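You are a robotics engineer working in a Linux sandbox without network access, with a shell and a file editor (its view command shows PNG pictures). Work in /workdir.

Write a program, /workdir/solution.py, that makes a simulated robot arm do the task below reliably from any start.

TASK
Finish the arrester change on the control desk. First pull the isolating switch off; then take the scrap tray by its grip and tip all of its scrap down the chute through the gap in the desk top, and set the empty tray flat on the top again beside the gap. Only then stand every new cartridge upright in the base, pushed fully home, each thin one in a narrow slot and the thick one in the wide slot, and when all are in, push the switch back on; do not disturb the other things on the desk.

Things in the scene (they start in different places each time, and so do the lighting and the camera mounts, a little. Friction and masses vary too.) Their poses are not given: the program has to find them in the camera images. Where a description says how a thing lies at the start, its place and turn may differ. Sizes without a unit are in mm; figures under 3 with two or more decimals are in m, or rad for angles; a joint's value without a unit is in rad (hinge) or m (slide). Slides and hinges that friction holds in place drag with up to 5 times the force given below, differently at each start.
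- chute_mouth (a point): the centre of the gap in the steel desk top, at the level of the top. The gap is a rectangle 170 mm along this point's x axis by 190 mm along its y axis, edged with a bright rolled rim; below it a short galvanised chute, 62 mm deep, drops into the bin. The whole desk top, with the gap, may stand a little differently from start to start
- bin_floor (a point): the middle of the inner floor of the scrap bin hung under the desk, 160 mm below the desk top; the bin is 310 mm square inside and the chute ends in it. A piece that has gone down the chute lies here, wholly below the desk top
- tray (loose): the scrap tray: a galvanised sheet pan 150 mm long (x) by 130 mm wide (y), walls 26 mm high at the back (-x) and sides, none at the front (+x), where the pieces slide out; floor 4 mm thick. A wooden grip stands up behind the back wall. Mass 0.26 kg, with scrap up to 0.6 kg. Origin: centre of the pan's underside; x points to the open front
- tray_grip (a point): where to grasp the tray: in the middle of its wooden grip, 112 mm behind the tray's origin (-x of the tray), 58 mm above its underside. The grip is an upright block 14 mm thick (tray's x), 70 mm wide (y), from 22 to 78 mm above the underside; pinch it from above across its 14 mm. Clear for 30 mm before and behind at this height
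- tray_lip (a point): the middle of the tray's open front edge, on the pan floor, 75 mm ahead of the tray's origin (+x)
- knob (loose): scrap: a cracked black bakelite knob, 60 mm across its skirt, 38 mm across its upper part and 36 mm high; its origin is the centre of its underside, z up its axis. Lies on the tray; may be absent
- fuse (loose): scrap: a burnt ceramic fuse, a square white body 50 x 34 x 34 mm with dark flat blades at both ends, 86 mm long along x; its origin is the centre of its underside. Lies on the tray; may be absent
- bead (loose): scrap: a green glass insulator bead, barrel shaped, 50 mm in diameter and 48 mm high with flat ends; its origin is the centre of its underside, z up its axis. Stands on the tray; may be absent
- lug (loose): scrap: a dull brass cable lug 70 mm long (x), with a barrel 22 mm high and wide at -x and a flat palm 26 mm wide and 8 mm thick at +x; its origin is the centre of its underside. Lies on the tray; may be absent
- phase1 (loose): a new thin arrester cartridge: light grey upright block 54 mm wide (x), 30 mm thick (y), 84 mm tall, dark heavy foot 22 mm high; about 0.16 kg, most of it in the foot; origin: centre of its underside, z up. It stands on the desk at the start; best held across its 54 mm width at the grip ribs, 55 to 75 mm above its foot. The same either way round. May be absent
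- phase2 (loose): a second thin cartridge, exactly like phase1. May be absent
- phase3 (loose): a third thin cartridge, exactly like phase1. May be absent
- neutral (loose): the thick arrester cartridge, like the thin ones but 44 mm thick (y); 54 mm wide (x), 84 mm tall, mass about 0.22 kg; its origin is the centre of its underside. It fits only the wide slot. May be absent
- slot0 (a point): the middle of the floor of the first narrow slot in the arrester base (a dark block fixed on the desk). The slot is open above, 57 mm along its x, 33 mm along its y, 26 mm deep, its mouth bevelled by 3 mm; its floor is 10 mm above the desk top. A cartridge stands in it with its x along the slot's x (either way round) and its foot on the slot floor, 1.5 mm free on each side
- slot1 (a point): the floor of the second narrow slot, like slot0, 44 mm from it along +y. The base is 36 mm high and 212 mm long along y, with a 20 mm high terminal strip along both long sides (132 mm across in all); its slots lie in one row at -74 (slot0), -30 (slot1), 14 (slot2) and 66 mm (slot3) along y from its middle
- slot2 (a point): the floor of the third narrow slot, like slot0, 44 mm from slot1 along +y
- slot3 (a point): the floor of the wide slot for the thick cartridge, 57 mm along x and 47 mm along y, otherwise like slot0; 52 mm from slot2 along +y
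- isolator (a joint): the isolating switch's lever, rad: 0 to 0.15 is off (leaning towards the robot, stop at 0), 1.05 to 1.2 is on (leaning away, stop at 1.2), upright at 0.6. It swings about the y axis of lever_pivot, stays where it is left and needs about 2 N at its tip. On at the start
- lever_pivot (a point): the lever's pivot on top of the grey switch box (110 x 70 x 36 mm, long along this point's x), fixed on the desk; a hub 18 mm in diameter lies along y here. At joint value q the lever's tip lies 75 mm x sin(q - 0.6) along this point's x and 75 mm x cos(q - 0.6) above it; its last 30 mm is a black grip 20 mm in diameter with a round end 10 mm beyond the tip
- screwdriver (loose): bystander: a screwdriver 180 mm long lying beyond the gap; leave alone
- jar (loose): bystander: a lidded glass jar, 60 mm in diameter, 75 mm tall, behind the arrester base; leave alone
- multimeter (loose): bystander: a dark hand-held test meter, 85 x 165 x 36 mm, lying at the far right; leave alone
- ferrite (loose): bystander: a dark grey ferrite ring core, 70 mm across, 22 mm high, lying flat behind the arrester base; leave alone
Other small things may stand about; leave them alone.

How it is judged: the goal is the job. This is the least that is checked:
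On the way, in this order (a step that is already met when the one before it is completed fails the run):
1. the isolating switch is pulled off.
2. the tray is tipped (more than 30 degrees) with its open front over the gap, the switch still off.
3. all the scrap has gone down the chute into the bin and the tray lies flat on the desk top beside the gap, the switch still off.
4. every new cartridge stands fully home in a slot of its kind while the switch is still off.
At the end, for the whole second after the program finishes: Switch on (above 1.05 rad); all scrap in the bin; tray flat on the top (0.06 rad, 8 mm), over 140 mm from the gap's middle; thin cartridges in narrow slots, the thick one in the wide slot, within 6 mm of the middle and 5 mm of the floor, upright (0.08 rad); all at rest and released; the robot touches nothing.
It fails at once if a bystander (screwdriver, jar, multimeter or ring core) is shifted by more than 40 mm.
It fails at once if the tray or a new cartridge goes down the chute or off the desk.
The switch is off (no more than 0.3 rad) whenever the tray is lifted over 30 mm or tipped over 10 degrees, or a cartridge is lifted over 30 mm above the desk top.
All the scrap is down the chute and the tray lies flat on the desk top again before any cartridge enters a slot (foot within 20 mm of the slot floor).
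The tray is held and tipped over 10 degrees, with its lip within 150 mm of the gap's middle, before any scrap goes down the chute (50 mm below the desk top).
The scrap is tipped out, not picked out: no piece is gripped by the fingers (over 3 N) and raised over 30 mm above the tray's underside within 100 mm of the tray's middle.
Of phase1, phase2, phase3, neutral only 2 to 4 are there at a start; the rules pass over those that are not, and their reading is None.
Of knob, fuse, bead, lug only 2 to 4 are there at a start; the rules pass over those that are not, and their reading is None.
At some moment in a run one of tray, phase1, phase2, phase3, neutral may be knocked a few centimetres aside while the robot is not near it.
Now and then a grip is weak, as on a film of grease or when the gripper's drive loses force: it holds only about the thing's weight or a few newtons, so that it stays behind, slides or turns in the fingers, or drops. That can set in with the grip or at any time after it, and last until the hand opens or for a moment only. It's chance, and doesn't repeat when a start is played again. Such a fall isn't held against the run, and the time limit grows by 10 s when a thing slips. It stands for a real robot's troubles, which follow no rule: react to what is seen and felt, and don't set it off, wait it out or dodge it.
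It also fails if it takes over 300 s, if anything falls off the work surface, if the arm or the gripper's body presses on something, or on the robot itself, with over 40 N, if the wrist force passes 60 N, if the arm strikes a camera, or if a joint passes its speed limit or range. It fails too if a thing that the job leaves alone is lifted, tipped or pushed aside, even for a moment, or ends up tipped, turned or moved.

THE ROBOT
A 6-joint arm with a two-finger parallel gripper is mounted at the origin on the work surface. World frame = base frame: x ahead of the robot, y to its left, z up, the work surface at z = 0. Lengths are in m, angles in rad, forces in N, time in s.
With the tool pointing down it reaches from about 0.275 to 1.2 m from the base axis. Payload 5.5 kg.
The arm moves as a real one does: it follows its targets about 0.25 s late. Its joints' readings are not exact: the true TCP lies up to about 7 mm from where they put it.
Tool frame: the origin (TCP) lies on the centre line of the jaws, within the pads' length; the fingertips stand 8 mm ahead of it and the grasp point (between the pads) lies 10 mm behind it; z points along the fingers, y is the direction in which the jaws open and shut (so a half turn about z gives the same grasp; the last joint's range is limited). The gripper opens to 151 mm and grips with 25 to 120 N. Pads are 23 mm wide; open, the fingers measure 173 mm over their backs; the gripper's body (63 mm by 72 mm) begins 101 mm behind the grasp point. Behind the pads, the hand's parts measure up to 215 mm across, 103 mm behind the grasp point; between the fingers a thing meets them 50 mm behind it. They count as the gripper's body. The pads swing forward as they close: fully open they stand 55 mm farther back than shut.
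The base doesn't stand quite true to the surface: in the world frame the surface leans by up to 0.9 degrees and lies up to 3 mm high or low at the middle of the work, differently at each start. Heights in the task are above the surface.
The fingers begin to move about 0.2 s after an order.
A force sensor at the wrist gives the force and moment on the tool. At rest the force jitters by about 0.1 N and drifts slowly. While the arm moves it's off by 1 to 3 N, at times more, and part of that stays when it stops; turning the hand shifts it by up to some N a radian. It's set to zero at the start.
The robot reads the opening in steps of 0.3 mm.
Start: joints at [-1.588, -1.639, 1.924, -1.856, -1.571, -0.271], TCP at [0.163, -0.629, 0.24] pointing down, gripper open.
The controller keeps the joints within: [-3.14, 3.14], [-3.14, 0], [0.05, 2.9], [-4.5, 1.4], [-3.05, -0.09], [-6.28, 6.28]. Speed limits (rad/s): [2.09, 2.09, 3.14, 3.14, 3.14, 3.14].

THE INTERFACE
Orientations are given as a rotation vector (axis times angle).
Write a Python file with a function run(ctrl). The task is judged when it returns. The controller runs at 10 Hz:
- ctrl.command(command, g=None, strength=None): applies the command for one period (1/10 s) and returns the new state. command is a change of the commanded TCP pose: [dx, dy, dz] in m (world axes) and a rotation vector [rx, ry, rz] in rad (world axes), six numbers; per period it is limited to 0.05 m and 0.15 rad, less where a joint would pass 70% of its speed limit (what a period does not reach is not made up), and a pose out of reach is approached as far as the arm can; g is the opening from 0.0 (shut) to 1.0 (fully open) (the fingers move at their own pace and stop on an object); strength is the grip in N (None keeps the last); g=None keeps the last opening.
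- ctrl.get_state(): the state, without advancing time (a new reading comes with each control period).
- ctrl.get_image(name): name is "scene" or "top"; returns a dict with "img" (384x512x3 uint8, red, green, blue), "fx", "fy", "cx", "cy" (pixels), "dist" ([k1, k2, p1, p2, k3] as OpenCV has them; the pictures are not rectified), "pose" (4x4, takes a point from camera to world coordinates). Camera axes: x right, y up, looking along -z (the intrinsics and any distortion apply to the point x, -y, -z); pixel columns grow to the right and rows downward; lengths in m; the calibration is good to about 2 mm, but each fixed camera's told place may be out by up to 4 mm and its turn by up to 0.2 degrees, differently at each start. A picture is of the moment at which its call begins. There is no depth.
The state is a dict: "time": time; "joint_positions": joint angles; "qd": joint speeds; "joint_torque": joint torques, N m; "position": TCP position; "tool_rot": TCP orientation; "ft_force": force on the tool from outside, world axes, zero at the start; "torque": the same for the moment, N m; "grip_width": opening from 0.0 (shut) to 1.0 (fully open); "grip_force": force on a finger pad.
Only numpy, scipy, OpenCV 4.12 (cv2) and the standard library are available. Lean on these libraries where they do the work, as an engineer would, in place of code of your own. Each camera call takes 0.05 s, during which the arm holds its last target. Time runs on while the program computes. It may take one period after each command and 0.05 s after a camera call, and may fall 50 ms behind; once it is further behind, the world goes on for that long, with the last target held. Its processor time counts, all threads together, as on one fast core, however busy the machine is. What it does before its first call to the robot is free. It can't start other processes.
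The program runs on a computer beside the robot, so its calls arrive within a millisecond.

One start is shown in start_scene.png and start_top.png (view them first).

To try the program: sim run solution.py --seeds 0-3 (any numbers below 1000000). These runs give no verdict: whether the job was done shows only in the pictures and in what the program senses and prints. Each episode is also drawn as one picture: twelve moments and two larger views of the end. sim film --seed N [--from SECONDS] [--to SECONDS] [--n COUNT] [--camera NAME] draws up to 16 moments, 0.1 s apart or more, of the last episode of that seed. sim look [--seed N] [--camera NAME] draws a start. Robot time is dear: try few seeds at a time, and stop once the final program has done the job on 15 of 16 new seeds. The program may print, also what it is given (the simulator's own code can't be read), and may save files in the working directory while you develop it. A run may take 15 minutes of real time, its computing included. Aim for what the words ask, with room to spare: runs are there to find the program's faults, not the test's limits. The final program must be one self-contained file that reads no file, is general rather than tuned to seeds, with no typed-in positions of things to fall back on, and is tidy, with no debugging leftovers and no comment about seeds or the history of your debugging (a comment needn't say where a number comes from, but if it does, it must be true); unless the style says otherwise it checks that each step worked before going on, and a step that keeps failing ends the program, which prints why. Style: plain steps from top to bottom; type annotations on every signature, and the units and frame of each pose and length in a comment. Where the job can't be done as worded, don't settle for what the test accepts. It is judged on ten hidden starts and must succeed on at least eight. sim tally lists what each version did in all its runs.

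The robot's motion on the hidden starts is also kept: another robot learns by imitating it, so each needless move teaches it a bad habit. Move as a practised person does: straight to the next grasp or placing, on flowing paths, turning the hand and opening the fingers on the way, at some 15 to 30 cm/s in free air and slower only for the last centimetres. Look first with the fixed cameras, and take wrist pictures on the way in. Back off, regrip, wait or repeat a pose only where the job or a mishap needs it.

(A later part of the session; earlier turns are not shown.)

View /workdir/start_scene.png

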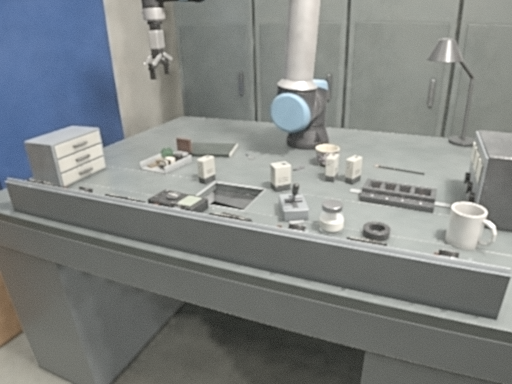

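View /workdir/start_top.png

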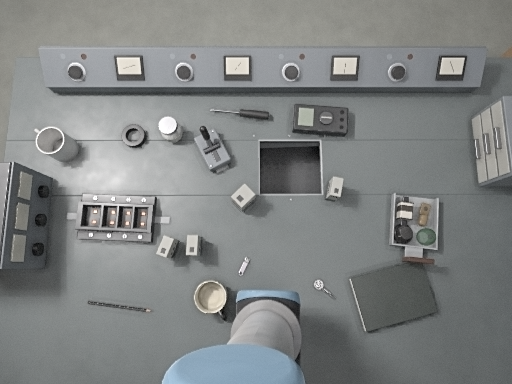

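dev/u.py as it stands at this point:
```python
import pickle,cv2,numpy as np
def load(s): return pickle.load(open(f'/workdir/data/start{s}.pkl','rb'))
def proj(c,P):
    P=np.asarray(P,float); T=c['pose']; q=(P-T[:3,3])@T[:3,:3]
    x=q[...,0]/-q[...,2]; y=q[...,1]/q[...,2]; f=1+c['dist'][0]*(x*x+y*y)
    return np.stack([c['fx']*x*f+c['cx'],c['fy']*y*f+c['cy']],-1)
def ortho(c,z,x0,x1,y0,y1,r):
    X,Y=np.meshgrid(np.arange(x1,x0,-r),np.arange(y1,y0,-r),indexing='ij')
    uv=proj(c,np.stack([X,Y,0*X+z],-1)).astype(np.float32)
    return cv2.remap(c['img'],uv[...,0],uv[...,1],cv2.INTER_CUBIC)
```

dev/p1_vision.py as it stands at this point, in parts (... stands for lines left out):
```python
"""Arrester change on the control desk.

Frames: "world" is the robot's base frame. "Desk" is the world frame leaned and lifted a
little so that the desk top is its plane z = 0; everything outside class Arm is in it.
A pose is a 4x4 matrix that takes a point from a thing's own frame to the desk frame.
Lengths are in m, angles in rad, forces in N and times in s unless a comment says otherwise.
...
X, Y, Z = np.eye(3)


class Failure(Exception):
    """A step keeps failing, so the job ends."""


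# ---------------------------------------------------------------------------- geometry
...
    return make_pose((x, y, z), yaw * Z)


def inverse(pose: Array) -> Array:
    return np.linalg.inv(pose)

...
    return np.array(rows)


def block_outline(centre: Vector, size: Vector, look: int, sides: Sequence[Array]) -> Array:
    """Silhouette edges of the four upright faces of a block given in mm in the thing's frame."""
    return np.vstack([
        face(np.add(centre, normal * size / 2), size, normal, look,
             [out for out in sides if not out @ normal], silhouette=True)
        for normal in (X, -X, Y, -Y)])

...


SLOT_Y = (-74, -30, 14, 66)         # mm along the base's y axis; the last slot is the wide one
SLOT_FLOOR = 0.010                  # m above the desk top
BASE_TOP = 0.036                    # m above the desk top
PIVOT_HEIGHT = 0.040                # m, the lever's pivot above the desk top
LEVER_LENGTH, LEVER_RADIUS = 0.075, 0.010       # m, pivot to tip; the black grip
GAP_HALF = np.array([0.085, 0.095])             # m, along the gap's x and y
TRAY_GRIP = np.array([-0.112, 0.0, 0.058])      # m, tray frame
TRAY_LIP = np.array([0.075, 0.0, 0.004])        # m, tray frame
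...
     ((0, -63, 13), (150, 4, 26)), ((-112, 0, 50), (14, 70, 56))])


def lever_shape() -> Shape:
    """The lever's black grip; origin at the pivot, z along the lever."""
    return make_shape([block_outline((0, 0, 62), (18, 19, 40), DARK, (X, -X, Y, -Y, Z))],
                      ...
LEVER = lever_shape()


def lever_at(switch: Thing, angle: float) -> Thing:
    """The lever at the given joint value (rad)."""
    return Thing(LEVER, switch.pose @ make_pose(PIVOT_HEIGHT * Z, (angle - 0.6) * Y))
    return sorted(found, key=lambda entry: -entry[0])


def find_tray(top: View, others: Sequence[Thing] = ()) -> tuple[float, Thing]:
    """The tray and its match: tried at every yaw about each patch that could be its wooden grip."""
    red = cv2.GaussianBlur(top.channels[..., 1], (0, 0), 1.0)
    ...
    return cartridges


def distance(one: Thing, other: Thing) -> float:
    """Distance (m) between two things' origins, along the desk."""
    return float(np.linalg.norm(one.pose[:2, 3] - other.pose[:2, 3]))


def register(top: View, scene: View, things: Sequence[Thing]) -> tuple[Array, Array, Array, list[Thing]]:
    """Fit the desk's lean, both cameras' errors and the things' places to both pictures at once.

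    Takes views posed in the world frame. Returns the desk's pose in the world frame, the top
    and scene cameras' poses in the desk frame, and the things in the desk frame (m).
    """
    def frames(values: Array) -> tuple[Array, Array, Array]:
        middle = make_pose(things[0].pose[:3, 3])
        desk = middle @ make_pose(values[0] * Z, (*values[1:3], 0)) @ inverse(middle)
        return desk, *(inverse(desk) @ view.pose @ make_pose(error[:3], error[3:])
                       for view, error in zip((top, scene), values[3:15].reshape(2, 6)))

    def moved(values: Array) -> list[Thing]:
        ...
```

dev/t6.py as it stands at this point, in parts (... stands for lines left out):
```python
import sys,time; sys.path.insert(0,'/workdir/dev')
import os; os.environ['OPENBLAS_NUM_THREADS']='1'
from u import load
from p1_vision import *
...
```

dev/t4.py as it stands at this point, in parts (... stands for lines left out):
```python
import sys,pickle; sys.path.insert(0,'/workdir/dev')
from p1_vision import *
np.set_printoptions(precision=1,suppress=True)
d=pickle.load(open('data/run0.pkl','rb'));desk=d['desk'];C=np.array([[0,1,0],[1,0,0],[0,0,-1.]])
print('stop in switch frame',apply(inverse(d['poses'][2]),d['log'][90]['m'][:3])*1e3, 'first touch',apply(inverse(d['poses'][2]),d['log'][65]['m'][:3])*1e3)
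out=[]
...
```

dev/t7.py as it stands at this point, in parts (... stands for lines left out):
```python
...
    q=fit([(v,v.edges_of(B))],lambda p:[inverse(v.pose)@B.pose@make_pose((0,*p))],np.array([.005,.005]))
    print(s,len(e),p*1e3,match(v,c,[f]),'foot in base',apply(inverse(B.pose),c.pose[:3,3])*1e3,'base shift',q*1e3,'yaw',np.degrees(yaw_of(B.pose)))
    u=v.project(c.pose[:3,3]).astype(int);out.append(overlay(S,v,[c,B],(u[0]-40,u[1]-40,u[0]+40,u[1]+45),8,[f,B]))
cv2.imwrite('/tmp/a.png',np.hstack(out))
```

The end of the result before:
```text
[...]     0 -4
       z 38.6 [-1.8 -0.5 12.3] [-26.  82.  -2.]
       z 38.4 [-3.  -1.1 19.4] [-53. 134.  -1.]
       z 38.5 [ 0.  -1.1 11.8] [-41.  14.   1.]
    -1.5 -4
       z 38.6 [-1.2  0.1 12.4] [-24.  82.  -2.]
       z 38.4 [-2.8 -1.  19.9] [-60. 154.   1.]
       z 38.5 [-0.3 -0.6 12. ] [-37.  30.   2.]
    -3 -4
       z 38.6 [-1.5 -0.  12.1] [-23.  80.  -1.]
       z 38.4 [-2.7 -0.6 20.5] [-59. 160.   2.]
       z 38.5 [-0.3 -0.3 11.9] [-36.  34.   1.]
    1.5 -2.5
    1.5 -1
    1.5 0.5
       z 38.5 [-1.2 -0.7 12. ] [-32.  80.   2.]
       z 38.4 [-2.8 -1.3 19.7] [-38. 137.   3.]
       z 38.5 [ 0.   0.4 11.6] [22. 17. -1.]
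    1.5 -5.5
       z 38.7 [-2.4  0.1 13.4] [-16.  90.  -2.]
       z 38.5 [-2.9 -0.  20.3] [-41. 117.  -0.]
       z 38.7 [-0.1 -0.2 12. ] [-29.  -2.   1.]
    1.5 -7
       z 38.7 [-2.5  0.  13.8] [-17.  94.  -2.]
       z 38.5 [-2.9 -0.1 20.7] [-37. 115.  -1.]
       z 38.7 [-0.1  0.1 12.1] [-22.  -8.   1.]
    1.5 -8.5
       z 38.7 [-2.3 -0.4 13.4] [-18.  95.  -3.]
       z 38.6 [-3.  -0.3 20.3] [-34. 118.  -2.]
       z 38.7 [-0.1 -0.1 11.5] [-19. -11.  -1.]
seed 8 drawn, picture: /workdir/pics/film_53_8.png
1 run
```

```bash
cd /workdir; python3 - <<'E'
s=open('dev/p1_vision.py').read()
i=s.index("def find_tray");j=s.index("def distance(");k=s.index("def register(")
s=s[:i]+'''def find_tray(top: View) -> tuple[float, Thing]:
    """The tray and its match: tried at every yaw about each patch that could be its wooden grip."""
    red = cv2.GaussianBlur(top.channels[..., 1], (0, 0), 1.0)
    _, _, stats, centres = cv2.connectedComponentsWithStats((red > np.median(red) + 25).astype(np.uint8))
    found = [(0.0, Thing(TRAY, np.eye(4)))]
    for centre in centres[(stats[:, 4] > 25) & (stats[:, 4] < 900)]:
        grip = top.locate(centre, TRAY_GRIP[2])
        if 0.1 < grip[0] < 0.85 and abs(grip[1]) < 0.7:
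            guesses = [Thing(TRAY, level_pose(*grip[:2], 0, yaw) @ make_pose(TRAY_GRIP[0] * -X))
                       for yaw in np.radians(np.arange(0, 360, 4))]
            found += search(top, guesses, 4, 0.04)
    return max(found, key=lambda entry: entry[0])


def lid_of(shape: Shape) -> Shape:
    """Only the edges of a cartridge's top face and window."""
    return replace(shape, edges=shape.edges[shape.edges[:, 8] == 1])


def find_upright(top: View) -> list[Thing]:
    """Every cartridge whose lid shows, taken to stand on the desk: an even face with a dark window."""
    found = [(score, replace(guess, shape=shape)) for shape in (THIN, THICK)
             for score, guess in scan(top, lid_of(shape), CARTRIDGE_HEIGHT, 174, 12, 4)]
    spots = np.array([[(12, 0, 84), *product((-20, -10, 0), (-9, 0, 9), [84])]]) * MM   # cartridge frame
    cartridges: list[Thing] = []
    for score, guess in sorted(found, key=lambda entry: -entry[0]):
        if score > 0.6 and all(distance(guess, other) > 0.028 for other in cartridges):
            lid = settle([top], replace(guess, shape=lid_of(guess.shape)))
            window, *plain = top.sample(top.project(apply(lid.pose, spots)))[0, :, 0]
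            if match(top, lid) > 0.73 and min(plain) > 0.75 * max(plain) and window < 0.75 * min(plain):
                cartridges.append(replace(guess, pose=lid.pose))
    return cartridges


def track(view: View, thing: Thing, others: Sequence[Thing]) -> Thing | None:
    """The thing itself if it is still in its place, its new self if it was knocked, None if it is lost."""
    guesses = [slid(thing, (0, 0, turn)) for turn in np.radians(np.arange(-45, 46, 9))]
    here = float(match_maps(view, [thing], 1, others).max())
    for score, guess in search(view, guesses, 24, thing.pose[2, 3] + 0.045, 4, others):
        if score > max(here + 0.1, 0.4) and all(distance(guess, other) > 0.03 for other in others):
            return settle([view], guess, others)
    return thing if here > 0.25 else None


def lever_angle(view: View, switch: Thing, others: Sequence[Thing]) -> float:
    """The joint value (rad) at which the lever fits the picture best."""
    angles = np.arange(0, 1.21, 0.05)
    return float(angles[np.argmax([match(view, lever_at(switch, angle), others) for angle in angles])])


def outline_mask(view: View, things: Sequence[Thing], margin: int) -> Array:
    """The pixels that the things cover, grown by a margin in pixels."""
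    mask = np.zeros(view.channels.shape[:2], np.uint8)
    for thing in things:
        corners = [corner for box in thing.shape.boxes for corner in product(*box.T)]
        hull = cv2.convexHull(np.rint(view.project(apply(thing.pose, corners))).astype(np.int32))
        cv2.fillConvexPoly(mask, hull, 1)
    return cv2.dilate(mask, np.ones((2 * margin + 1,) * 2, np.uint8)) > 0


def map_free_desk(top: View, gap: Thing, movable: Sequence[Thing]) -> Array:
    """For each pixel of the top picture, how many pixels it is to the nearest thing that is not `movable`."""
    bright = cv2.GaussianBlur(np.log(top.channels[..., 0] + 25), (0, 0), 1.0)
    slope = np.hypot(cv2.Sobel(bright, -1, 1, 0, scale=1 / 8), cv2.Sobel(bright, -1, 0, 1, scale=1 / 8))
    busy = ((slope > 0.03) & ~outline_mask(top, movable, 5)).astype(np.uint8)
    for side in (-1, 1):    # the seams of the desk top run on from the gap's sides
        ends = top.project(apply(gap.pose, [(side * GAP_HALF[0], y, 0) for y in (-0.7, 0.7)]))
        cv2.line(busy, *np.rint(ends).astype(int).tolist(), 0, 5)
    _, labels, stats, _ = cv2.connectedComponentsWithStats(busy)
    busy[stats[labels, 4] < 15] = 0
    return cv2.distanceTransform(1 - busy, cv2.DIST_L2, 3)


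'''+s[k:]
dist='''def distance(one: Thing, other: Thing) -> float:
    """Distance (m) between two things' origins, along the desk."""
    return float(np.linalg.norm(one.pose[:2, 3] - other.pose[:2, 3]))


def clearance(points: Array, things: Sequence[Thing]) -> float:
    """Least distance (m) from any of the points (m, desk frame) to the things' solid parts."""
    least = 1.0
    for thing in things:
        local, boxes = apply(inverse(thing.pose), points.reshape(-1, 3)), thing.shape.boxes
        outside = np.maximum(np.maximum(boxes[:, :1] - local, local - boxes[:, 1:]), 0)
        least = min(least, float(np.sqrt((outside ** 2).sum(-1).min(initial=1.0))))
    return least


def face('''
s=s.replace("def face(",dist,1)
s=s.replace('''def inverse(''','''def raised(pose: Array, height: float) -> Array:
    """The pose moved straight up or down to a height (m) above the desk top."""
    return make_pose((height - pose[2, 3]) * Z) @ pose


def inverse(''')
s=s.replace('''class Failure(Exception):
    """A step keeps failing, so the job ends."""
''','''class Mishap(Exception):
    """A step went wrong in a way that a fresh look and another try may mend."""


class Failure(Exception):
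    """A step keeps failing, so the job ends."""
''')
s=s.replace("SLOT_FLOOR =","CARTRIDGE_HEIGHT = 0.084            # m\nSLOT_FLOOR =")
s=s.replace("LEVER_LENGTH, LEVER_RADIUS = 0.075, 0.010       # m, pivot to tip; the black grip\n","OFF, ON = 0.0, 1.2                  # rad, the lever's stops\n")
i=s.index("def lever_shape");j=s.index("def lever_at")
s=s[:i].rstrip()+'''
LEVER = make_shape(     # the black grip; origin at the pivot, z along the lever
    [block_outline((0, 0, 63), (16, 17, 38), DARK, (X, -X, Y, -Y, Z)),
     face((0, 0, 82), (16, 17, 0), Z, DARK, silhouette=True)],
    [((0, 0, 63), (16, 17, 38))])


'''+s[j:]
s=s.replace("outside class Arm","outside class Robot")
open('dev/p1_vision.py','w').write(s)
E
cat > dev/p2_robot.py <<'E'


# ---------------------------------------------------------------------------- the robot

# The hand frame sits at the TCP; the jaws shut along its x, and its z points back up the fingers.
TOOL_IN_HAND = np.array([[0, 1, 0, 0], [1, 0, 0, 0], [0, 0, -1, 0], [0, 0, 0, 1.0]])
HALF_TURN = make_pose(turn=np.pi * Z)
PERIOD = 0.1            # s
STROKE = 0.151          # m, the full opening
TRAVEL = 0.155          # m above the desk top: a TCP height at which the fingers clear everything
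FAST, NEAR, CREEP = 0.27, 0.14, 0.018       # m/s: in free air, close to things, feeling for contact
FORCE_LIMIT = 42.0      # N, at which any move is broken off


def pad_setback(opening: float) -> float:
    """How far (m) the pads stand back from their shut place at an opening (m): they swing on 80 mm links."""
    return 0.08 - np.sqrt(0.08 ** 2 - (opening / 2) ** 2)


def hand_points(opening: float) -> Array:
    """Points (m, hand frame) on the outside of the fingers and their knuckles at an opening (m)."""
    profile = ((0, 12, -8), (11, 12, -8), (11, 12, 10), (11, 12, 26),      # mm: out from the pad, half width, up
               (22, 15, 33), (5, 21, 41), (20, 21, 41), (33, 21, 41), (33, 21, 56))
    return np.array([(side * (opening / 2 + out * MM), y * MM, pad_setback(opening) + up * MM)
                     for side in (1, -1) for out, half, up in profile for y in np.linspace(-half, half, 4)])


class Robot:
    """The arm, the gripper and the cameras, all in the desk frame.

    Moves shift a goal along straight lines. The arm is sent the goal's running mean, so one
    move flows into the next, and a move returns while the hand is still on its way.
    """

    def __init__(self, ctrl: Any, desk: Array, cameras: dict[str, Array]) -> None:
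        self.ctrl = ctrl
        self.desk = desk            # desk frame to world frame, m
        self.cameras = cameras      # camera to desk frame, m
        self.state = ctrl.get_state()
        self.goal = self.coordinates(self.hand, 0.0)
        self.recent = deque([self.goal] * 4, maxlen=4)
        self.sent = self.hand       # hand pose last commanded, desk frame
        self.opening, self.strength = STROKE, 40.0      # m, N
        self.held_width: float | None = None            # m, while something is carried

    @property
    def hand(self) -> Array:
        """The hand's measured pose (m, desk frame)."""
        return inverse(self.desk) @ make_pose(self.state["position"], self.state["tool_rot"]) @ TOOL_IN_HAND

    @property
    def target(self) -> Array:
        """The pose (m, desk frame) that the hand is heading for."""
        return self.pose_of(self.goal)

    @property
    def force(self) -> Array:
        """Force (N, desk axes) on the tool."""
        return self.state["ft_force"] @ self.desk[:3, :3]

    @property
    def moment(self) -> Array:
        """Moment (N m, desk axes) at the wrist."""
        return self.state["torque"] @ self.desk[:3, :3]

    @property
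    def width(self) -> float:
        """The measured opening (m)."""
        return self.state["grip_width"] * STROKE

    @staticmethod
    def coordinates(pose: Array, near_yaw: float) -> Array:
        """x, y, z (m), yaw, pitch, roll (rad) of a pose, with the yaw unwrapped towards `near_yaw`."""
        yaw, pitch, roll = Rotation.from_matrix(pose[:3, :3]).as_euler("ZYX")
        return np.array([*pose[:3, 3], near_yaw + wrap(yaw - near_yaw), pitch, roll])

    @staticmethod
    def pose_of(coordinates: Array) -> Array:
        return make_pose(coordinates[:3], Rotation.from_euler("ZYX", coordinates[3:]).as_rotvec())

    def can_turn(self, yaw_change: float) -> bool:
        """Whether the last joint keeps well inside its range if the hand turns by this much (rad)."""
        last_joint = self.state["joint_positions"][5]
        return abs(last_joint - yaw_change) < max(4.4, abs(last_joint))

    def handiest(self, grasp: Array) -> Array:
        """Of a hand pose (desk frame) and its half turn, the one that takes less turning."""
        def effort(pose: Array) -> tuple[bool, float]:
            change = wrap(yaw_of(pose) - self.goal[3])
            return not self.can_turn(change), abs(change)
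        return min(grasp, grasp @ HALF_TURN, key=effort)

    def tick(self) -> None:
        """Run one control period; raises Mishap on a blow or a lost load."""
        self.recent.append(self.goal)
        pose = self.pose_of(np.mean(self.recent, 0))
        turn = Rotation.from_matrix(pose[:3, :3] @ self.sent[:3, :3].T).as_rotvec()
        step = np.array([pose[:3, 3] - self.sent[:3, 3], turn]) @ self.desk[:3, :3].T
        before = np.linalg.norm(self.force)
        self.state = self.ctrl.command(step.ravel(), self.opening / STROKE, self.strength)
        self.sent = pose
        if before < FORCE_LIMIT < np.linalg.norm(self.force):
            self.halt()
            raise Mishap("the hand ran into something")
        if self.held_width is not None and abs(self.width - self.held_width) > 0.005:
            self.held_width = None
            self.goal = np.mean(self.recent, 0)
            raise Mishap("the load slipped from the fingers")

    def move(self, *poses: Array, speed: float = FAST, until: Callable[[], bool] | None = None) -> bool:
        """Lead the hand through poses (m, desk frame) at a speed (m/s); True if `until` stopped it."""
        path = [self.goal]
        for pose in poses:
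            path.append(self.coordinates(pose, path[-1][3]))
        legs = np.diff(path, axis=0)
        turn_rate = min(1.2, 0.2 + 4 * speed)      # rad/s
        times = np.cumsum([0, *np.maximum(np.linalg.norm(legs[:, :3], axis=1) / speed,
                                          np.linalg.norm(legs[:, 3:], axis=1) / turn_rate) + 1e-6])
        for time in np.linspace(0, times[-1], int(np.ceil(times[-1] / PERIOD - 0.1)) + 1)[1:] if times[-1] > 0.02 else times[-1:]:
            self.goal = np.array([np.interp(time, times, column) for column in np.transpose(path)])
            self.tick()
            if until and until():
                self.halt()
                return True
        return False

    def halt(self) -> None:
        """Stop where the hand is now."""
        self.goal = self.coordinates(self.hand, self.goal[3])
        self.recent.extend([self.goal] * 4)

    def catch_up(self, within: float = 0.001, until: Callable[[], bool] | None = None) -> bool:
        """Let the hand come within a distance (m) of its goal; True if `until` stopped it."""
        for _ in range(12):
            error = self.coordinates(self.hand, self.goal[3]) - self.goal
            if np.linalg.norm(error * (1, 1, 1, 0.15, 0.15, 0.15)) < within:
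                break
            self.tick()
            if until and until():
                self.halt()
                return True
        return False

    def touch(self, pose: Array, threshold: float, speed: float = CREEP) -> bool:
        """Creep to a pose (m, desk frame), but stop, returning True, if the force changes by `threshold` N."""
        free = self.force

        def pressed() -> bool:
            return bool(np.linalg.norm(self.force - free) > threshold)
        return self.move(pose, speed=speed, until=pressed) or self.catch_up(0.002, pressed)

    def close(self, width: float, strength: float, tolerance: float = 0.005) -> None:
        """Grip with a strength (N) something of the given width (m); raises Mishap if it is not there."""
        self.opening, self.strength = 0.0, strength
        for _ in range(15):
            self.tick()
            if self.state["grip_force"] > strength / 2:
                break
        if abs(self.width - width) > tolerance:
            raise Mishap("the fingers did not close on the thing")
        self.held_width = self.width

    def release(self, opening: float) -> None:
        """Open the fingers to `opening` (m) and wait until they have let go."""
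        loose = min(self.width + 0.004, opening - 0.001)
        self.opening, self.held_width = opening, None
        for _ in range(8):
            self.tick()
            if self.width > loose:
                break

    def arm_balls(self) -> Array:
        """Centres and radii (m, desk frame) of balls that cover the arm and the gripper's body."""
        swing, shoulder, elbow = self.state["joint_positions"][:3]
        rise = np.array([[np.cos(angle), 0, -np.sin(angle)] for angle in (shoulder, shoulder + elbow)])
        at_shoulder = 0.181 * Z
        at_elbow = at_shoulder + 0.613 * rise[0]
        at_wrist = at_elbow + 0.572 * rise[1]
        joints = apply(inverse(self.desk) @ make_pose(turn=swing * Z),
                       [at_shoulder + 0.176 * Y, at_elbow + 0.176 * Y, at_elbow + 0.04 * Y,
                        at_wrist + 0.04 * Y, at_wrist + 0.174 * Y])
        chain = np.c_[[*joints, *apply(self.hand, [0.39 * Z, 0.08 * Z])],
                      (0.08, 0.08, 0.07, 0.06, 0.065, 0.065, 0.06)]
        return np.vstack([np.linspace(a, b, 10) for a, b in zip(chain, chain[1:])])

    def look(self, camera: str) -> View:
        return View(self.ctrl.get_image(camera), self.cameras[camera], self.arm_balls())
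E
cat > dev/p3_job.py <<'E'


# ---------------------------------------------------------------------------- the first look

@dataclass
class Bench:
    """What is known of the desk; all poses in m in the desk frame."""
    gap: Thing
    base: Thing
    switch: Thing
    lever: Thing
    tray: Thing
    loose: list[Thing]              # cartridges still to be fitted
    seated: dict[int, Thing]        # cartridges that are home, by slot
    first_view: View                # the top picture at the start
    free_map: Array                 # see map_free_desk
    slot_error: Array | None = None     # m, base frame: how far the slots were felt from where they were seen

    def things(self, but: Thing | None = None) -> list[Thing]:
        known = (self.base, self.switch, self.lever, self.tray, *self.loose, *self.seated.values())
        return [thing for thing in known if thing is not but]

    def update(self, old: Thing, new: Thing) -> None:
        self.tray = new if old is self.tray else self.tray
        self.loose = [new if thing is old else thing for thing in self.loose]

    def slot_pose(self, slot: int) -> Array:
        """The middle of a slot's floor."""
        return self.base.pose @ make_pose((0, SLOT_Y[slot] * MM, SLOT_FLOOR))

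    def free_room(self, points: Array) -> float:
        """Least distance (m, roughly) from points on the desk (m, desk frame) to any clutter."""
        columns, rows = np.rint(self.first_view.project(points * (1, 1, 0))).astype(int).T
        return float(self.free_map[rows.clip(0, 383), columns.clip(0, 511)].min()) * 0.003


def survey(ctrl: Any) -> tuple[Robot, Bench]:
    """Find everything with the fixed cameras, and with it the desk's lean and the cameras' errors."""
    top, scene = (View(shot, shot["pose"], np.zeros((0, 4))) for shot in map(ctrl.get_image, ("top", "scene")))
    found = {"gap": scan(top, GAP, 0.0, 6, 3)[0], "arrester base": scan(top, BASE, 0.028, 30, 3)[0],
             "switch": scan(top, SWITCH, 0.036, 48, 6)[0], "tray": find_tray(top)}
    for name, (score, _) in found.items():
        if score < 0.45:
            raise Failure(f"the {name} is not to be seen")
    fixed = [settle([top], thing) for _, thing in found.values()]
    cartridges = [thing for thing in find_upright(top) if distance(thing, fixed[3]) > 0.075]
    kinds = [thing.shape for thing in cartridges]
    if len(kinds) < 2 or kinds.count(THIN) > 3 or kinds.count(THICK) > 1:
        raise Failure(f"{kinds.count(THIN)} thin and {kinds.count(THICK)} thick cartridges are to be seen")
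    desk, top_pose, scene_pose, (gap, base, switch, tray, *loose) = register(top, scene, fixed + cartridges)
    top = replace(top, pose=top_pose)
    return (Robot(ctrl, desk, {"top": top_pose, "scene": scene_pose}),
            Bench(gap, base, switch, lever_at(switch, ON), tray, loose, {}, top,
                  map_free_desk(top, gap, [tray, *loose])))


def follow_knocks(view: View, bench: Bench) -> None:
    """Bring up to date every loose thing that the top picture shows in full."""
    for thing in (bench.tray, *bench.loose):
        others = bench.things(but=thing)
        if view.sees(apply(thing.pose, thing.shape.edges[::5, :3]), []).all() and match(view, thing, others) < 0.6:
            bench.update(thing, track(view, thing, others) or thing)


def approach(robot: Robot, bench: Bench, thing: Thing, grasp: Array) -> tuple[Thing, Array]:
    """Bring the hand over a grasp (hand pose, m, desk frame), looking on the way in for a knock.

    Returns the thing and the grasp as they now are.
    """
    robot.move(raised(grasp, TRAVEL))
    robot.move(raised(grasp, max(TRAVEL - 0.025, grasp[2, 3] + 0.06)), speed=0.09)
    now = track(robot.look("scene"), thing, bench.things(but=thing))
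    if now is None:
        raise Mishap("a thing is no longer where it was")
    if now is not thing:
        print("A thing has been knocked aside; following it.")
        bench.update(thing, now)
        grasp = now.pose @ inverse(thing.pose) @ grasp
        robot.move(raised(grasp, robot.goal[2]), speed=NEAR)
        robot.catch_up(0.015)
    return now, grasp


def stand_clear(robot: Robot) -> None:
    """Let go, rise, and swing the arm to the right until it hides none of the work from the top camera."""
    robot.release(min(robot.width + 0.024, STROKE))
    robot.move(robot.target @ make_pose(0.05 * Z), speed=NEAR)
    x, y, _, yaw = robot.goal[:4]
    bearings = np.linspace(np.arctan2(y, x), -1.25, 6)
    radii = np.linspace(np.hypot(x, y), 0.58, 6)
    robot.move(*[level_pose(r * np.cos(b), r * np.sin(b), 0.22, yaw + b - bearings[0])
                 for r, b in zip(radii, bearings)])
    robot.catch_up(0.02)


# ---------------------------------------------------------------------------- the switch

def push_lever(robot: Robot, bench: Bench, stop: float) -> bool:
    """Push the lever over with the back of the shut fingers; True if its stop was felt."""
    side = 1 if stop == OFF else -1     # of the pivot, along the switch's x, where the push starts
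    frame = robot.handiest(bench.switch.pose)
    onward = -side * bench.switch.pose[:3, 0]

    def hand_at(back: float, height: float) -> Array:
        """Hand pose `back` m before the pivot and `height` m above the desk top."""
        return make_pose(-back * onward + height * Z) @ frame

    drags = []

    def note_drag() -> bool:
        drags.append(-robot.force @ onward)
        return drags[-1] > 25

    robot.opening = 0.0
    robot.move(hand_at(0.080, TRAVEL))
    robot.move(hand_at(0.078, 0.097), speed=NEAR)
    robot.move(hand_at(0.060, 0.098), hand_at(0.035, 0.109), hand_at(0.006, 0.109), speed=0.08, until=note_drag)
    robot.move(hand_at(-0.004, 0.106), speed=0.025, until=note_drag)
    limit = np.clip(np.median(drags[-5:]), 3, 13) + 7
    felt = robot.move(hand_at(-0.034, 0.098), speed=0.016, until=lambda: -robot.force @ onward > limit)
    back = make_pose(-0.008 * onward + 0.01 * Z) @ robot.target
    robot.move(back, raised(back, TRAVEL), speed=NEAR)
    bench.lever = lever_at(bench.switch, stop)
    return felt


def throw_switch(robot: Robot, bench: Bench, stop: float) -> None:
    """Set the switch to OFF or ON."""
    for _ in range(3):
        if push_lever(robot, bench, stop):
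            return
        print("The lever's stop was not felt; pushing again.")
    raise Failure("the lever does not reach its stop")


# ---------------------------------------------------------------------------- the tray

TRAY_GRASP = make_pose(TRAY_GRIP - 0.010 * Z)   # hand pose, m, tray frame
TRAY_OPENING = 0.040    # m
POUR_TILT = 0.95        # rad
TRAY_POINTS = np.array([*product(np.linspace(-75, 75, 8), np.linspace(-65, 65, 7), [0]),     # m, tray frame
                        *product((-97,), (-30, 0, 30), [5]), *product((-120,), (-35, 0, 35), [15])]) * MM


def glide(start: Array, end: Array, turn: float, height: float) -> list[Array]:
    """Level poses (m, desk frame) from one place to another at a height (m), turning by `turn` (rad)."""
    return [level_pose(*(start[:2, 3] + share * (end - start)[:2, 3]), height, yaw_of(start) + share * turn)
            for share in np.linspace(0, 1, 11)]


def tipped(level: Array, lip_height: float) -> list[Array]:
    """Tray poses (m, desk frame) that tip it about its lip while the lip sinks to a height (m)."""
    lip = level @ make_pose(TRAY_LIP)
    return [raised(lip, lip[2, 3] + share * (lip_height - lip[2, 3])) @ make_pose(turn=share * POUR_TILT * Y)
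            @ make_pose(-TRAY_LIP) for share in np.linspace(0, 1, 8)[1:]]


def tray_clearance(bench: Bench, poses: Sequence[Array]) -> float:
    """Least distance (m) from the tray, at any of the poses (desk frame), to the other things."""
    near = [thing for thing in bench.things(but=bench.tray)
            if min(np.linalg.norm((thing.pose - pose)[:2, 3]) for pose in poses) < 0.25]
    return clearance(np.array([apply(pose, TRAY_POINTS) for pose in poses]), near)


def lowest_glide(bench: Bench, start: Array, end: Array, turn: float) -> list[Array]:
    """The glide of the tray that stays lowest and yet clears everything."""
    for height in (0.06, 0.105, 0.135):     # m: over flat things, over cartridges, over the lever
        path = glide(start, end, turn, height)
        if tray_clearance(bench, path) > 0.02:
            break
    return path


def plan_pour(robot: Robot, bench: Bench) -> tuple[list[Array], list[Array]]:
    """Tray poses (m, desk frame) for the way to the gap and for the tipping, with the least effort."""
    plans = []
    for side, skew in product((0, 1), (-0.25, 0.0, 0.25)):      # from the robot's side of the gap, or its right
        heading = make_pose(turn=side * np.pi / 2 * Z)
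        level = (bench.gap.pose @ heading @ make_pose(turn=skew * Z)
                 @ make_pose((0.052 - GAP_HALF[side]) * X - TRAY_LIP[0] * X))
        short = wrap(yaw_of(level) - yaw_of(bench.tray.pose))
        for turn in filter(robot.can_turn, (short, short - np.sign(short) * 2 * np.pi)):
            if abs(turn) < 4.5:
                way = lowest_glide(bench, bench.tray.pose, level, turn)
                for lip_height in (0.02, 0.045, 0.07, way[-1][2, 3]):
                    tipping = tipped(way[-1], lip_height)
                    if tray_clearance(bench, tipping) > 0.015:
                        break
                effort = (abs(turn) + 4 * np.linalg.norm((level - bench.tray.pose)[:2, 3]) + 1.5 * abs(skew)
                          + 15 * way[0][2, 3] + 25 * lip_height)
                plans.append((effort, way, tipping))
    _, way, tipping = min(plans, key=lambda plan: plan[0])
    return way, tipping


def plan_parking(robot: Robot, bench: Bench, level: Array) -> Array:
    """A free place (tray pose, m, desk frame) beside the gap, handy from the pouring pose `level`."""
    places = [(np.hypot(x, y) + 0.12 * abs(turn), level_pose(level[0, 3] + x, level[1, 3] + y, 0, yaw_of(level) + turn))
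              for x, y, turn in product(np.arange(-0.2, 0.11, 0.025), np.arange(-0.35, 0.01, 0.025),
                                        (-0.8, -0.4, 0, 0.4, 0.8))]
    for _, place in sorted(places, key=lambda entry: entry[0]):
        points = apply(place, TRAY_POINTS)
        from_gap = abs(apply(inverse(bench.gap.pose), points)[:, :2]) - GAP_HALF
        if (from_gap.max(1).min() > 0.05 and np.linalg.norm(points, axis=1).min() > 0.36
                and bench.free_room(points) > 0.018 and tray_clearance(bench, [place]) > 0.045):
            return place
    return bench.tray.pose


def scrap_colours(view: View, ground: float) -> Array:
    """Pixels that are as green, as brassy or as dark as scrap is, against a background grey level."""
    bright, red = cv2.GaussianBlur(view.channels, (0, 0), 1.0).transpose(2, 0, 1)
    red = red - np.median(red)
    return (abs(red) > 28) | (bright < 0.4 * ground)


def tray_is_empty(view: View, tray: Thing) -> bool:
    """Whether the part of the tray's floor that shows is free of scrap."""
    floor = apply(tray.pose, np.array(list(product(range(-58, 66, 4), range(-48, 49, 4), [4]))) * MM)
    columns, rows = np.rint(view.project(floor[view.sees(floor, [tray])])).astype(int).T
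    if len(rows) == 0:
        return True
    return scrap_colours(view, np.percentile(view.channels[rows, columns, 0], 80))[rows, columns].sum() < 20


def pour(robot: Robot, bench: Bench) -> None:
    """Take the tray, tip it over the gap and set it down again; raises Mishap if that goes wrong."""
    robot.opening = TRAY_OPENING
    _, grasp = approach(robot, bench, bench.tray, robot.handiest(bench.tray.pose @ TRAY_GRASP))
    robot.move(grasp, speed=NEAR)
    hand = inverse(bench.tray.pose) @ grasp     # m, tray frame
    robot.catch_up(0.006)
    robot.close(0.013, 90)
    top = robot.look("top")
    follow_knocks(top, bench)
    if lever_angle(top, bench.switch, []) > 0.3:
        raise Failure("the lever was pushed to its stop but is not seen to be off")
    way, tipping = plan_pour(robot, bench)
    parking = plan_parking(robot, bench, way[-1])
    way_back = lowest_glide(bench, way[-1], parking, wrap(yaw_of(parking) - yaw_of(way[-1])))

    robot.move(way[0] @ hand, speed=0.12)
    robot.move(*[pose @ hand for pose in way], speed=0.22)
    robot.move(*[pose @ hand for pose in tipping], speed=0.12)
    robot.catch_up(0.003)
    if not tray_is_empty(robot.look("scene"), Thing(TRAY, tipping[-1])):
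        raise Mishap("scrap is left on the tray")

    height = max(way[0][2, 3], way_back[0][2, 3])
    righting = tipped(raised(way[-1], height), apply(tipping[-1], TRAY_LIP)[2])[:0:-1]
    robot.move(*[pose @ hand for pose in righting + [raised(pose, height) for pose in way_back[1:]]], speed=0.22)
    robot.move(raised(parking, 0.016) @ hand, speed=0.11)
    robot.catch_up(0.012)
    if not robot.touch(raised(parking, -0.012) @ hand, 6):
        raise Mishap("the tray was not felt to touch the desk")
    robot.release(TRAY_OPENING)
    bench.tray = Thing(TRAY, parking)
    top = robot.look("top")
    follow_knocks(top, bench)
    robot.move(raised(robot.target, TRAVEL - 0.02), speed=0.2)


def empty_tray(robot: Robot, bench: Bench) -> None:
    """Get all the scrap down the chute and leave the tray flat beside the gap."""
    for _ in range(4):
        try:
            return pour(robot, bench)
        except Mishap as mishap:
            print(f"Mishap: {mishap}; looking again.")
            stand_clear(robot)
            top = robot.look("top")
            bench.tray = settle([top], find_tray(top)[1])
    raise Failure("the tray could not be emptied")


# ---------------------------------------------------------------------------- the cartridges

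CARTRIDGE_WIDTH = 0.054     # m
RIBS = make_pose(0.065 * Z)                     # the middle of the grip ribs, m, cartridge frame
CARTRIDGE_GRASP = make_pose(0.051 * Z)          # hand pose, m, cartridge frame
FINGERS = make_shape([np.zeros((0, 11))], [((33, 0, 20), (16, 31, 56)), ((-33, 0, 20), (16, 31, 56)),
                                           ((0, 0, 80), (120, 46, 80))])    # hand frame, round a cartridge


def thickness(cartridge: Thing) -> float:
    """A cartridge's size (m) along its y."""
    return float(2 * cartridge.shape.boxes[0, 1, 1])


def finger_room(bench: Bench, cartridge: Thing, grasp: Array, width: float) -> float:
    """Room (m) that an open finger can have on either side as it comes down at a grasp of that width (m)."""
    others = bench.things(but=cartridge)
    return max(min(room, clearance(apply(grasp, hand_points(width + 2 * room)), others))
               for room in (0.013, 0.011, 0.009, 0.007, 0.005))


def pick_up(robot: Robot, bench: Bench, cartridge: Thing, grasp: Array, width: float) -> tuple[Thing, Array]:
    """Grip a cartridge; returns it and the hand's pose in its frame (m)."""
    robot.opening = width + 2 * max(finger_room(bench, cartridge, grasp, width), 0.005)
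    cartridge, grasp = approach(robot, bench, cartridge, robot.handiest(grasp))
    room = finger_room(bench, cartridge, grasp, width)
    robot.opening = width + 2 * max(room, 0.005)
    if room < 0.0105:       # too tight to trust the arm's accuracy: feel the fingers past the tops
        for shift in (0.0, 0.004, -0.004):
            trial = grasp @ make_pose(shift * X)
            robot.move(trial @ make_pose(0.046 * Z), speed=0.08)
            robot.catch_up(0.008)
            if not robot.touch(trial @ make_pose(0.024 * Z), 5, 0.022):
                grasp = trial
                break
            robot.move(trial @ make_pose(0.046 * Z), speed=0.08)
        else:
            raise Mishap("the fingers find no room round a cartridge")
    robot.move(grasp, speed=NEAR)
    robot.catch_up(0.006)
    robot.close(width, 70)
    return cartridge, inverse(cartridge.pose) @ grasp


def carry_route(bench: Bench, start: Array, end: Array) -> list[Array]:
    """Cartridge poses (m, desk frame) from above one place to above another, passing round the gap."""
    spots = [start[:3, 3]]
    for corner in apply(bench.gap.pose, (GAP_HALF + 0.04) * [(-1, -1), (-1, 1)] @ np.eye(2, 3)):
        if spots[-1][1] < corner[1] < end[1, 3] and np.interp(
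                corner[1], (spots[-1][1], end[1, 3]), (spots[-1][0], end[0, 3])) > corner[0]:
            spots.append(corner)
    spots = np.array([*spots, end[:3, 3]])
    lengths = np.cumsum([0, *np.linalg.norm(np.diff(spots, axis=0), axis=1)]) + 1e-6
    line = np.vstack([np.linspace(a, b, 20) for a, b in zip(spots, spots[1:])]) * (1, 1, 0) + 0.1 * Z
    height = 0.135 if clearance(line, [bench.lever]) < 0.06 else 0.112
    turn = wrap(yaw_of(end) - yaw_of(start))
    return [level_pose(x, y, height, yaw_of(start) + turn * length / lengths[-1])
            for (x, y, _), length in zip(spots, lengths)]


def sight_in_hand(robot: Robot, bench: Bench, cartridge: Thing, hand: Array) -> Array:
    """The hand's pose (m) in the held cartridge's frame, as the scene camera sees it; `hand` is the guess.

    The camera looks nearly along the jaws' travel, so it sees just what the jaws do not fix.
    """
    at_hand = robot.hand
    view = robot.look("scene")
    hiding = [Thing(FINGERS, at_hand), *bench.things(but=cartridge)]
    ribs = at_hand @ inverse(hand) @ RIBS

    def slipped(slip: Vector) -> Array:
        """The cartridge's pose after a slide along its y and z (m) and a turn about its x (rad)."""
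        return ribs @ make_pose((0, *slip[:2]), slip[2] * X) @ inverse(RIBS)

    turns = np.arange(-4, 5) * 0.12
    reach = 9   # pixels
    maps = match_maps(view, [replace(cartridge, pose=slipped((0, 0, turn))) for turn in turns], reach, hiding)
    shifts = np.stack(np.meshgrid(*[np.arange(-reach, reach + 1)] * 2), -1)
    doubt = 0.1 * (abs(turns) > 0.01)[:, None, None] + 0.01 * np.linalg.norm(shifts, axis=-1)
    best = np.unravel_index((maps - doubt).argmax(), maps.shape)
    if maps[best] < 0.3:
        raise Mishap("the cartridge is not seen in the fingers")
    pixels = view.project(apply(ribs, MM * np.array([0 * Y, Y, Z])))
    start = slipped((*MM * np.linalg.solve((pixels[1:] - pixels[0]).T, shifts[best[1:]]), turns[best[0]]))

    # The dark foot gives the fine position; blur makes it look 1.2 mm smaller all round.
    size = (52, thickness(cartridge) / MM - 2.4, 21)
    foot = make_shape([block_outline((0, 0, 11), size, DARK, (X, -X, Y, -Y, Z, -Z), spacing=3)], [])
    edges = view.edges_of(Thing(foot, start), hiding)
    if len(edges):
        slide = fit([(view, edges)], lambda slide: [inverse(view.pose) @ start @ make_pose((0, *slide))],
                    np.array([0.005, 0.005]))
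        start = start @ make_pose((0, *slide))
    return inverse(start) @ at_hand


def feel_for_slot(robot: Robot, bench: Bench, cartridge: Thing, hand: Array, mouth: Array, lean: int) -> Array:
    """Dip a corner of the tilted foot into the slot, slide it to both walls, and straighten it there.

    `mouth` is the cartridge's pose (m, desk frame) when standing level with the slot's mouth,
    as believed; `lean` is the sign along the base's y of the way to tilt. Returns the true `mouth`.
    """
    outward = np.array([-bench.base.pose[:3, 0], lean * bench.base.pose[:3, 1]])     # towards the two walls
    tilts = np.array([0.13, 0.18])      # rad, towards each wall
    insets = np.array([0.008, 0.004])   # m, from each wall
    to_corner = np.array([CARTRIDGE_WIDTH, thickness(cartridge)]) / 2 @ outward
    corner = mouth[:3, 3] + to_corner
    tilt = make_pose(corner, np.cross(Z, tilts @ outward)) @ make_pose(-corner)
    dipping = make_pose(-insets @ outward) @ tilt @ mouth @ hand
    robot.move(make_pose(0.008 * Z) @ dipping, speed=0.1)
    robot.catch_up(0.008)
    if not robot.touch(make_pose(-0.016 * Z) @ dipping, 5):
        raise Mishap("the cartridge gives way in the fingers")
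    robot.move(make_pose(0.0012 * Z) @ robot.target)
    for _ in range(4):
        robot.tick()

    depth = 0.004       # m, of the corner below the mouth
    for way, angle in zip(outward, tilts):
        axis, free = np.cross(Z, way), robot.moment
        if not robot.move(make_pose(0.024 * way) @ robot.target, speed=0.013,
                          until=lambda: (robot.moment - free) @ axis > 0.35):
            raise Mishap("the slot's wall was not felt")
        robot.move(make_pose((depth * angle - 0.0018) * way) @ robot.target)
        robot.tick()
    felt = (robot.target @ inverse(tilt @ mouth @ hand))[:3, 3]
    true_mouth = make_pose(felt + depth * Z) @ mouth
    robot.touch(make_pose(felt) @ mouth @ hand, 8, 0.03)
    return true_mouth


def push_home(robot: Robot, hand: Array, mouth: Array) -> bool:
    """Lower the cartridge from its pose `mouth` (m, desk frame) until it stops; True if that is on the floor."""
    depth = BASE_TOP - SLOT_FLOOR
    if not robot.touch(make_pose(-(depth + 0.009) * Z) @ mouth @ hand, 9, 0.02):
        raise Mishap("the cartridge gives way in the fingers")
    return (robot.hand @ inverse(hand))[2, 3] < mouth[2, 3] - depth + 0.007


def fit_cartridge(robot: Robot, bench: Bench, cartridge: Thing) -> None:
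    """Take a standing cartridge to a slot of its kind and push it home; raises Mishap if that goes wrong."""
    thin_left = sum(thing.shape is THIN for thing in bench.loose)
    slot = 3 if cartridge.shape is THICK else [k for k in range(3) if k not in bench.seated][thin_left - 1]
    cartridge, hand = pick_up(robot, bench, cartridge, cartridge.pose @ CARTRIDGE_GRASP, CARTRIDGE_WIDTH)
    seen = robot.handiest(raised(bench.slot_pose(slot), BASE_TOP) @ hand) @ inverse(hand)
    to_desk = bench.base.pose[:3, :3]
    mouth = seen if bench.slot_error is None else make_pose(to_desk @ bench.slot_error) @ seen
    route = carry_route(bench, cartridge.pose, mouth)
    robot.move(route[0] @ hand, speed=0.2)
    robot.move(*[pose @ hand for pose in route[1:]])
    robot.move(raised(mouth, 0.08) @ hand, speed=0.09)
    robot.catch_up(0.016)
    hand = sight_in_hand(robot, bench, cartridge, hand)

    home = False
    if bench.slot_error is not None:
        robot.move(make_pose(0.010 * Z) @ mouth @ hand, speed=0.1)
        robot.catch_up(0.008)
        home = push_home(robot, hand, mouth)
    for _ in range(3):
        if not home:
            robot.move(make_pose(0.004 * Z) @ robot.target, speed=0.05)
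            mouth = feel_for_slot(robot, bench, cartridge, hand, mouth, 1 if slot - 1 in bench.seated else -1)
            home = push_home(robot, hand, mouth)
            if home:
                bench.slot_error = (mouth - seen)[:3, 3] @ to_desk
    if not home:
        raise Mishap("the cartridge does not go into its slot")

    robot.release(CARTRIDGE_WIDTH + 0.022)
    bench.loose.remove(cartridge)
    bench.seated[slot] = replace(cartridge, pose=raised(seen, SLOT_FLOOR))
    follow_knocks(robot.look("top"), bench)
    robot.move(raised(robot.target, TRAVEL - 0.02), speed=0.2)


def fit_cartridges(robot: Robot, bench: Bench) -> None:
    """Stand every cartridge in the base, those first that the fingers get at best."""
    def awkwardness(thing: Thing) -> tuple[float, float]:
        room = finger_room(bench, thing, thing.pose @ CARTRIDGE_GRASP, CARTRIDGE_WIDTH)
        return -min(room, 0.011), float(np.linalg.norm(thing.pose[:2, 3] - robot.goal[:2]))

    mishaps = 0
    while bench.loose:
        try:
            fit_cartridge(robot, bench, min(bench.loose, key=awkwardness))
        except Mishap as mishap:
            mishaps += 1
            if mishaps > 5:
                raise Failure(f"the cartridges could not be fitted: {mishap}") from mishap
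            print(f"Mishap: {mishap}; looking again.")
            stand_clear(robot)
            top = robot.look("top")
            bench.loose = [t for t in find_upright(top) if distance(t, bench.base) > 0.1]


# ---------------------------------------------------------------------------- the job

def run(ctrl: Any) -> None:
    cv2.setNumThreads(1)
    try:
        robot, bench = survey(ctrl)
        throw_switch(robot, bench, OFF)
        empty_tray(robot, bench)
        fit_cartridges(robot, bench)
        throw_switch(robot, bench, ON)
        robot.catch_up()
    except (Failure, Mishap) as reason:
        print(f"Stopped: {reason}.")
    else:
        print("The arrester change is done.")
E
python3 - <<'E'
s=open('/workdir/dev/p1_vision.py').read()
s=s.replace('''def block_outline(centre: Vector, size: Vector, look: int, sides: Sequence[Array]) -> Array:''','''def block_outline(centre: Vector, size: Vector, look: int, sides: Sequence[Array], spacing: float = 7.0) -> Array:''')
s=s.replace("if not out @ normal], silhouette=True)","if not out @ normal], True, spacing)")
open('/workdir/dev/p1_vision.py','w').write(s)
E
cat dev/p1_vision.py dev/p2_robot.py dev/p3_job.py > solution.py
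cat > dev/t8.py <<'E'
import sys,time,pickle; sys.path[:0]=['/workdir/dev','/workdir']
import os; os.environ['OPENBLAS_NUM_THREADS']='1'
from u import load
from solution import *
cv2.setNumThreads(1)
st=pickle.load(open('data/run0.pkl','rb'))['log'][160]
class C:
    def __init__(s,d): s.d=d
    def get_image(s,n): return s.d[n]
    def get_state(s): return st
ims=[]
for s in range(48):
    t=time.time();r,b=survey(C(load(s)));t1=time.time()
    way,tip=plan_pour(r,b);t2=time.time();pk=plan_parking(r,b,way[-1]);t3=time.time()
    top=b.first_view;sc=View(load(s)['scene'],r.cameras['scene'],np.zeros((0,4)))
    print(s,''.join('nK'[c.shape is THICK] for c in b.loose),'t %.2f %.2f %.2f'%(t1-t,t2-t1,t3-t2),'h %.3f lip %.3f yaw %.0f->%.0f'%(way[0][2,3],apply(tip[-1],TRAY_LIP)[2],np.degrees(yaw_of(way[0])),np.degrees(yaw_of(way[-1]))),'FALLBACK' if pk is b.tray.pose else '','lever %.2f %.2f'%(lever_angle(top,b.switch,[]),lever_angle(sc,b.switch,[])),'empty',tray_is_empty(top,b.tray),tray_is_empty(sc,b.tray),[ {True:'ok'}.get(x is t,x and 'MOVED') for t in [b.tray]+b.loose for x in [track(sc,t,b.things(t))]])
    i=top.shot['img'][:,:,::-1].copy();i[b.free_map==0]=(0,0,255)
    for P,c in((raised(way[-1],0),(255,0,0)),(pk,(0,255,0))):
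        cv2.polylines(i,[top.project(apply(P,np.array([(75,65,0),(-75,65,0),(-120,0,0),(-75,-65,0),(75,-65,0)])*MM)).astype(np.int32)],False,c)
    ims.append(i[90:330,220:500])
cv2.imwrite('/tmp/a.png',np.vstack([np.hstack(ims[i*6:i*6+6]) for i in range(8)]))
E
python3 dev/t8.py
```

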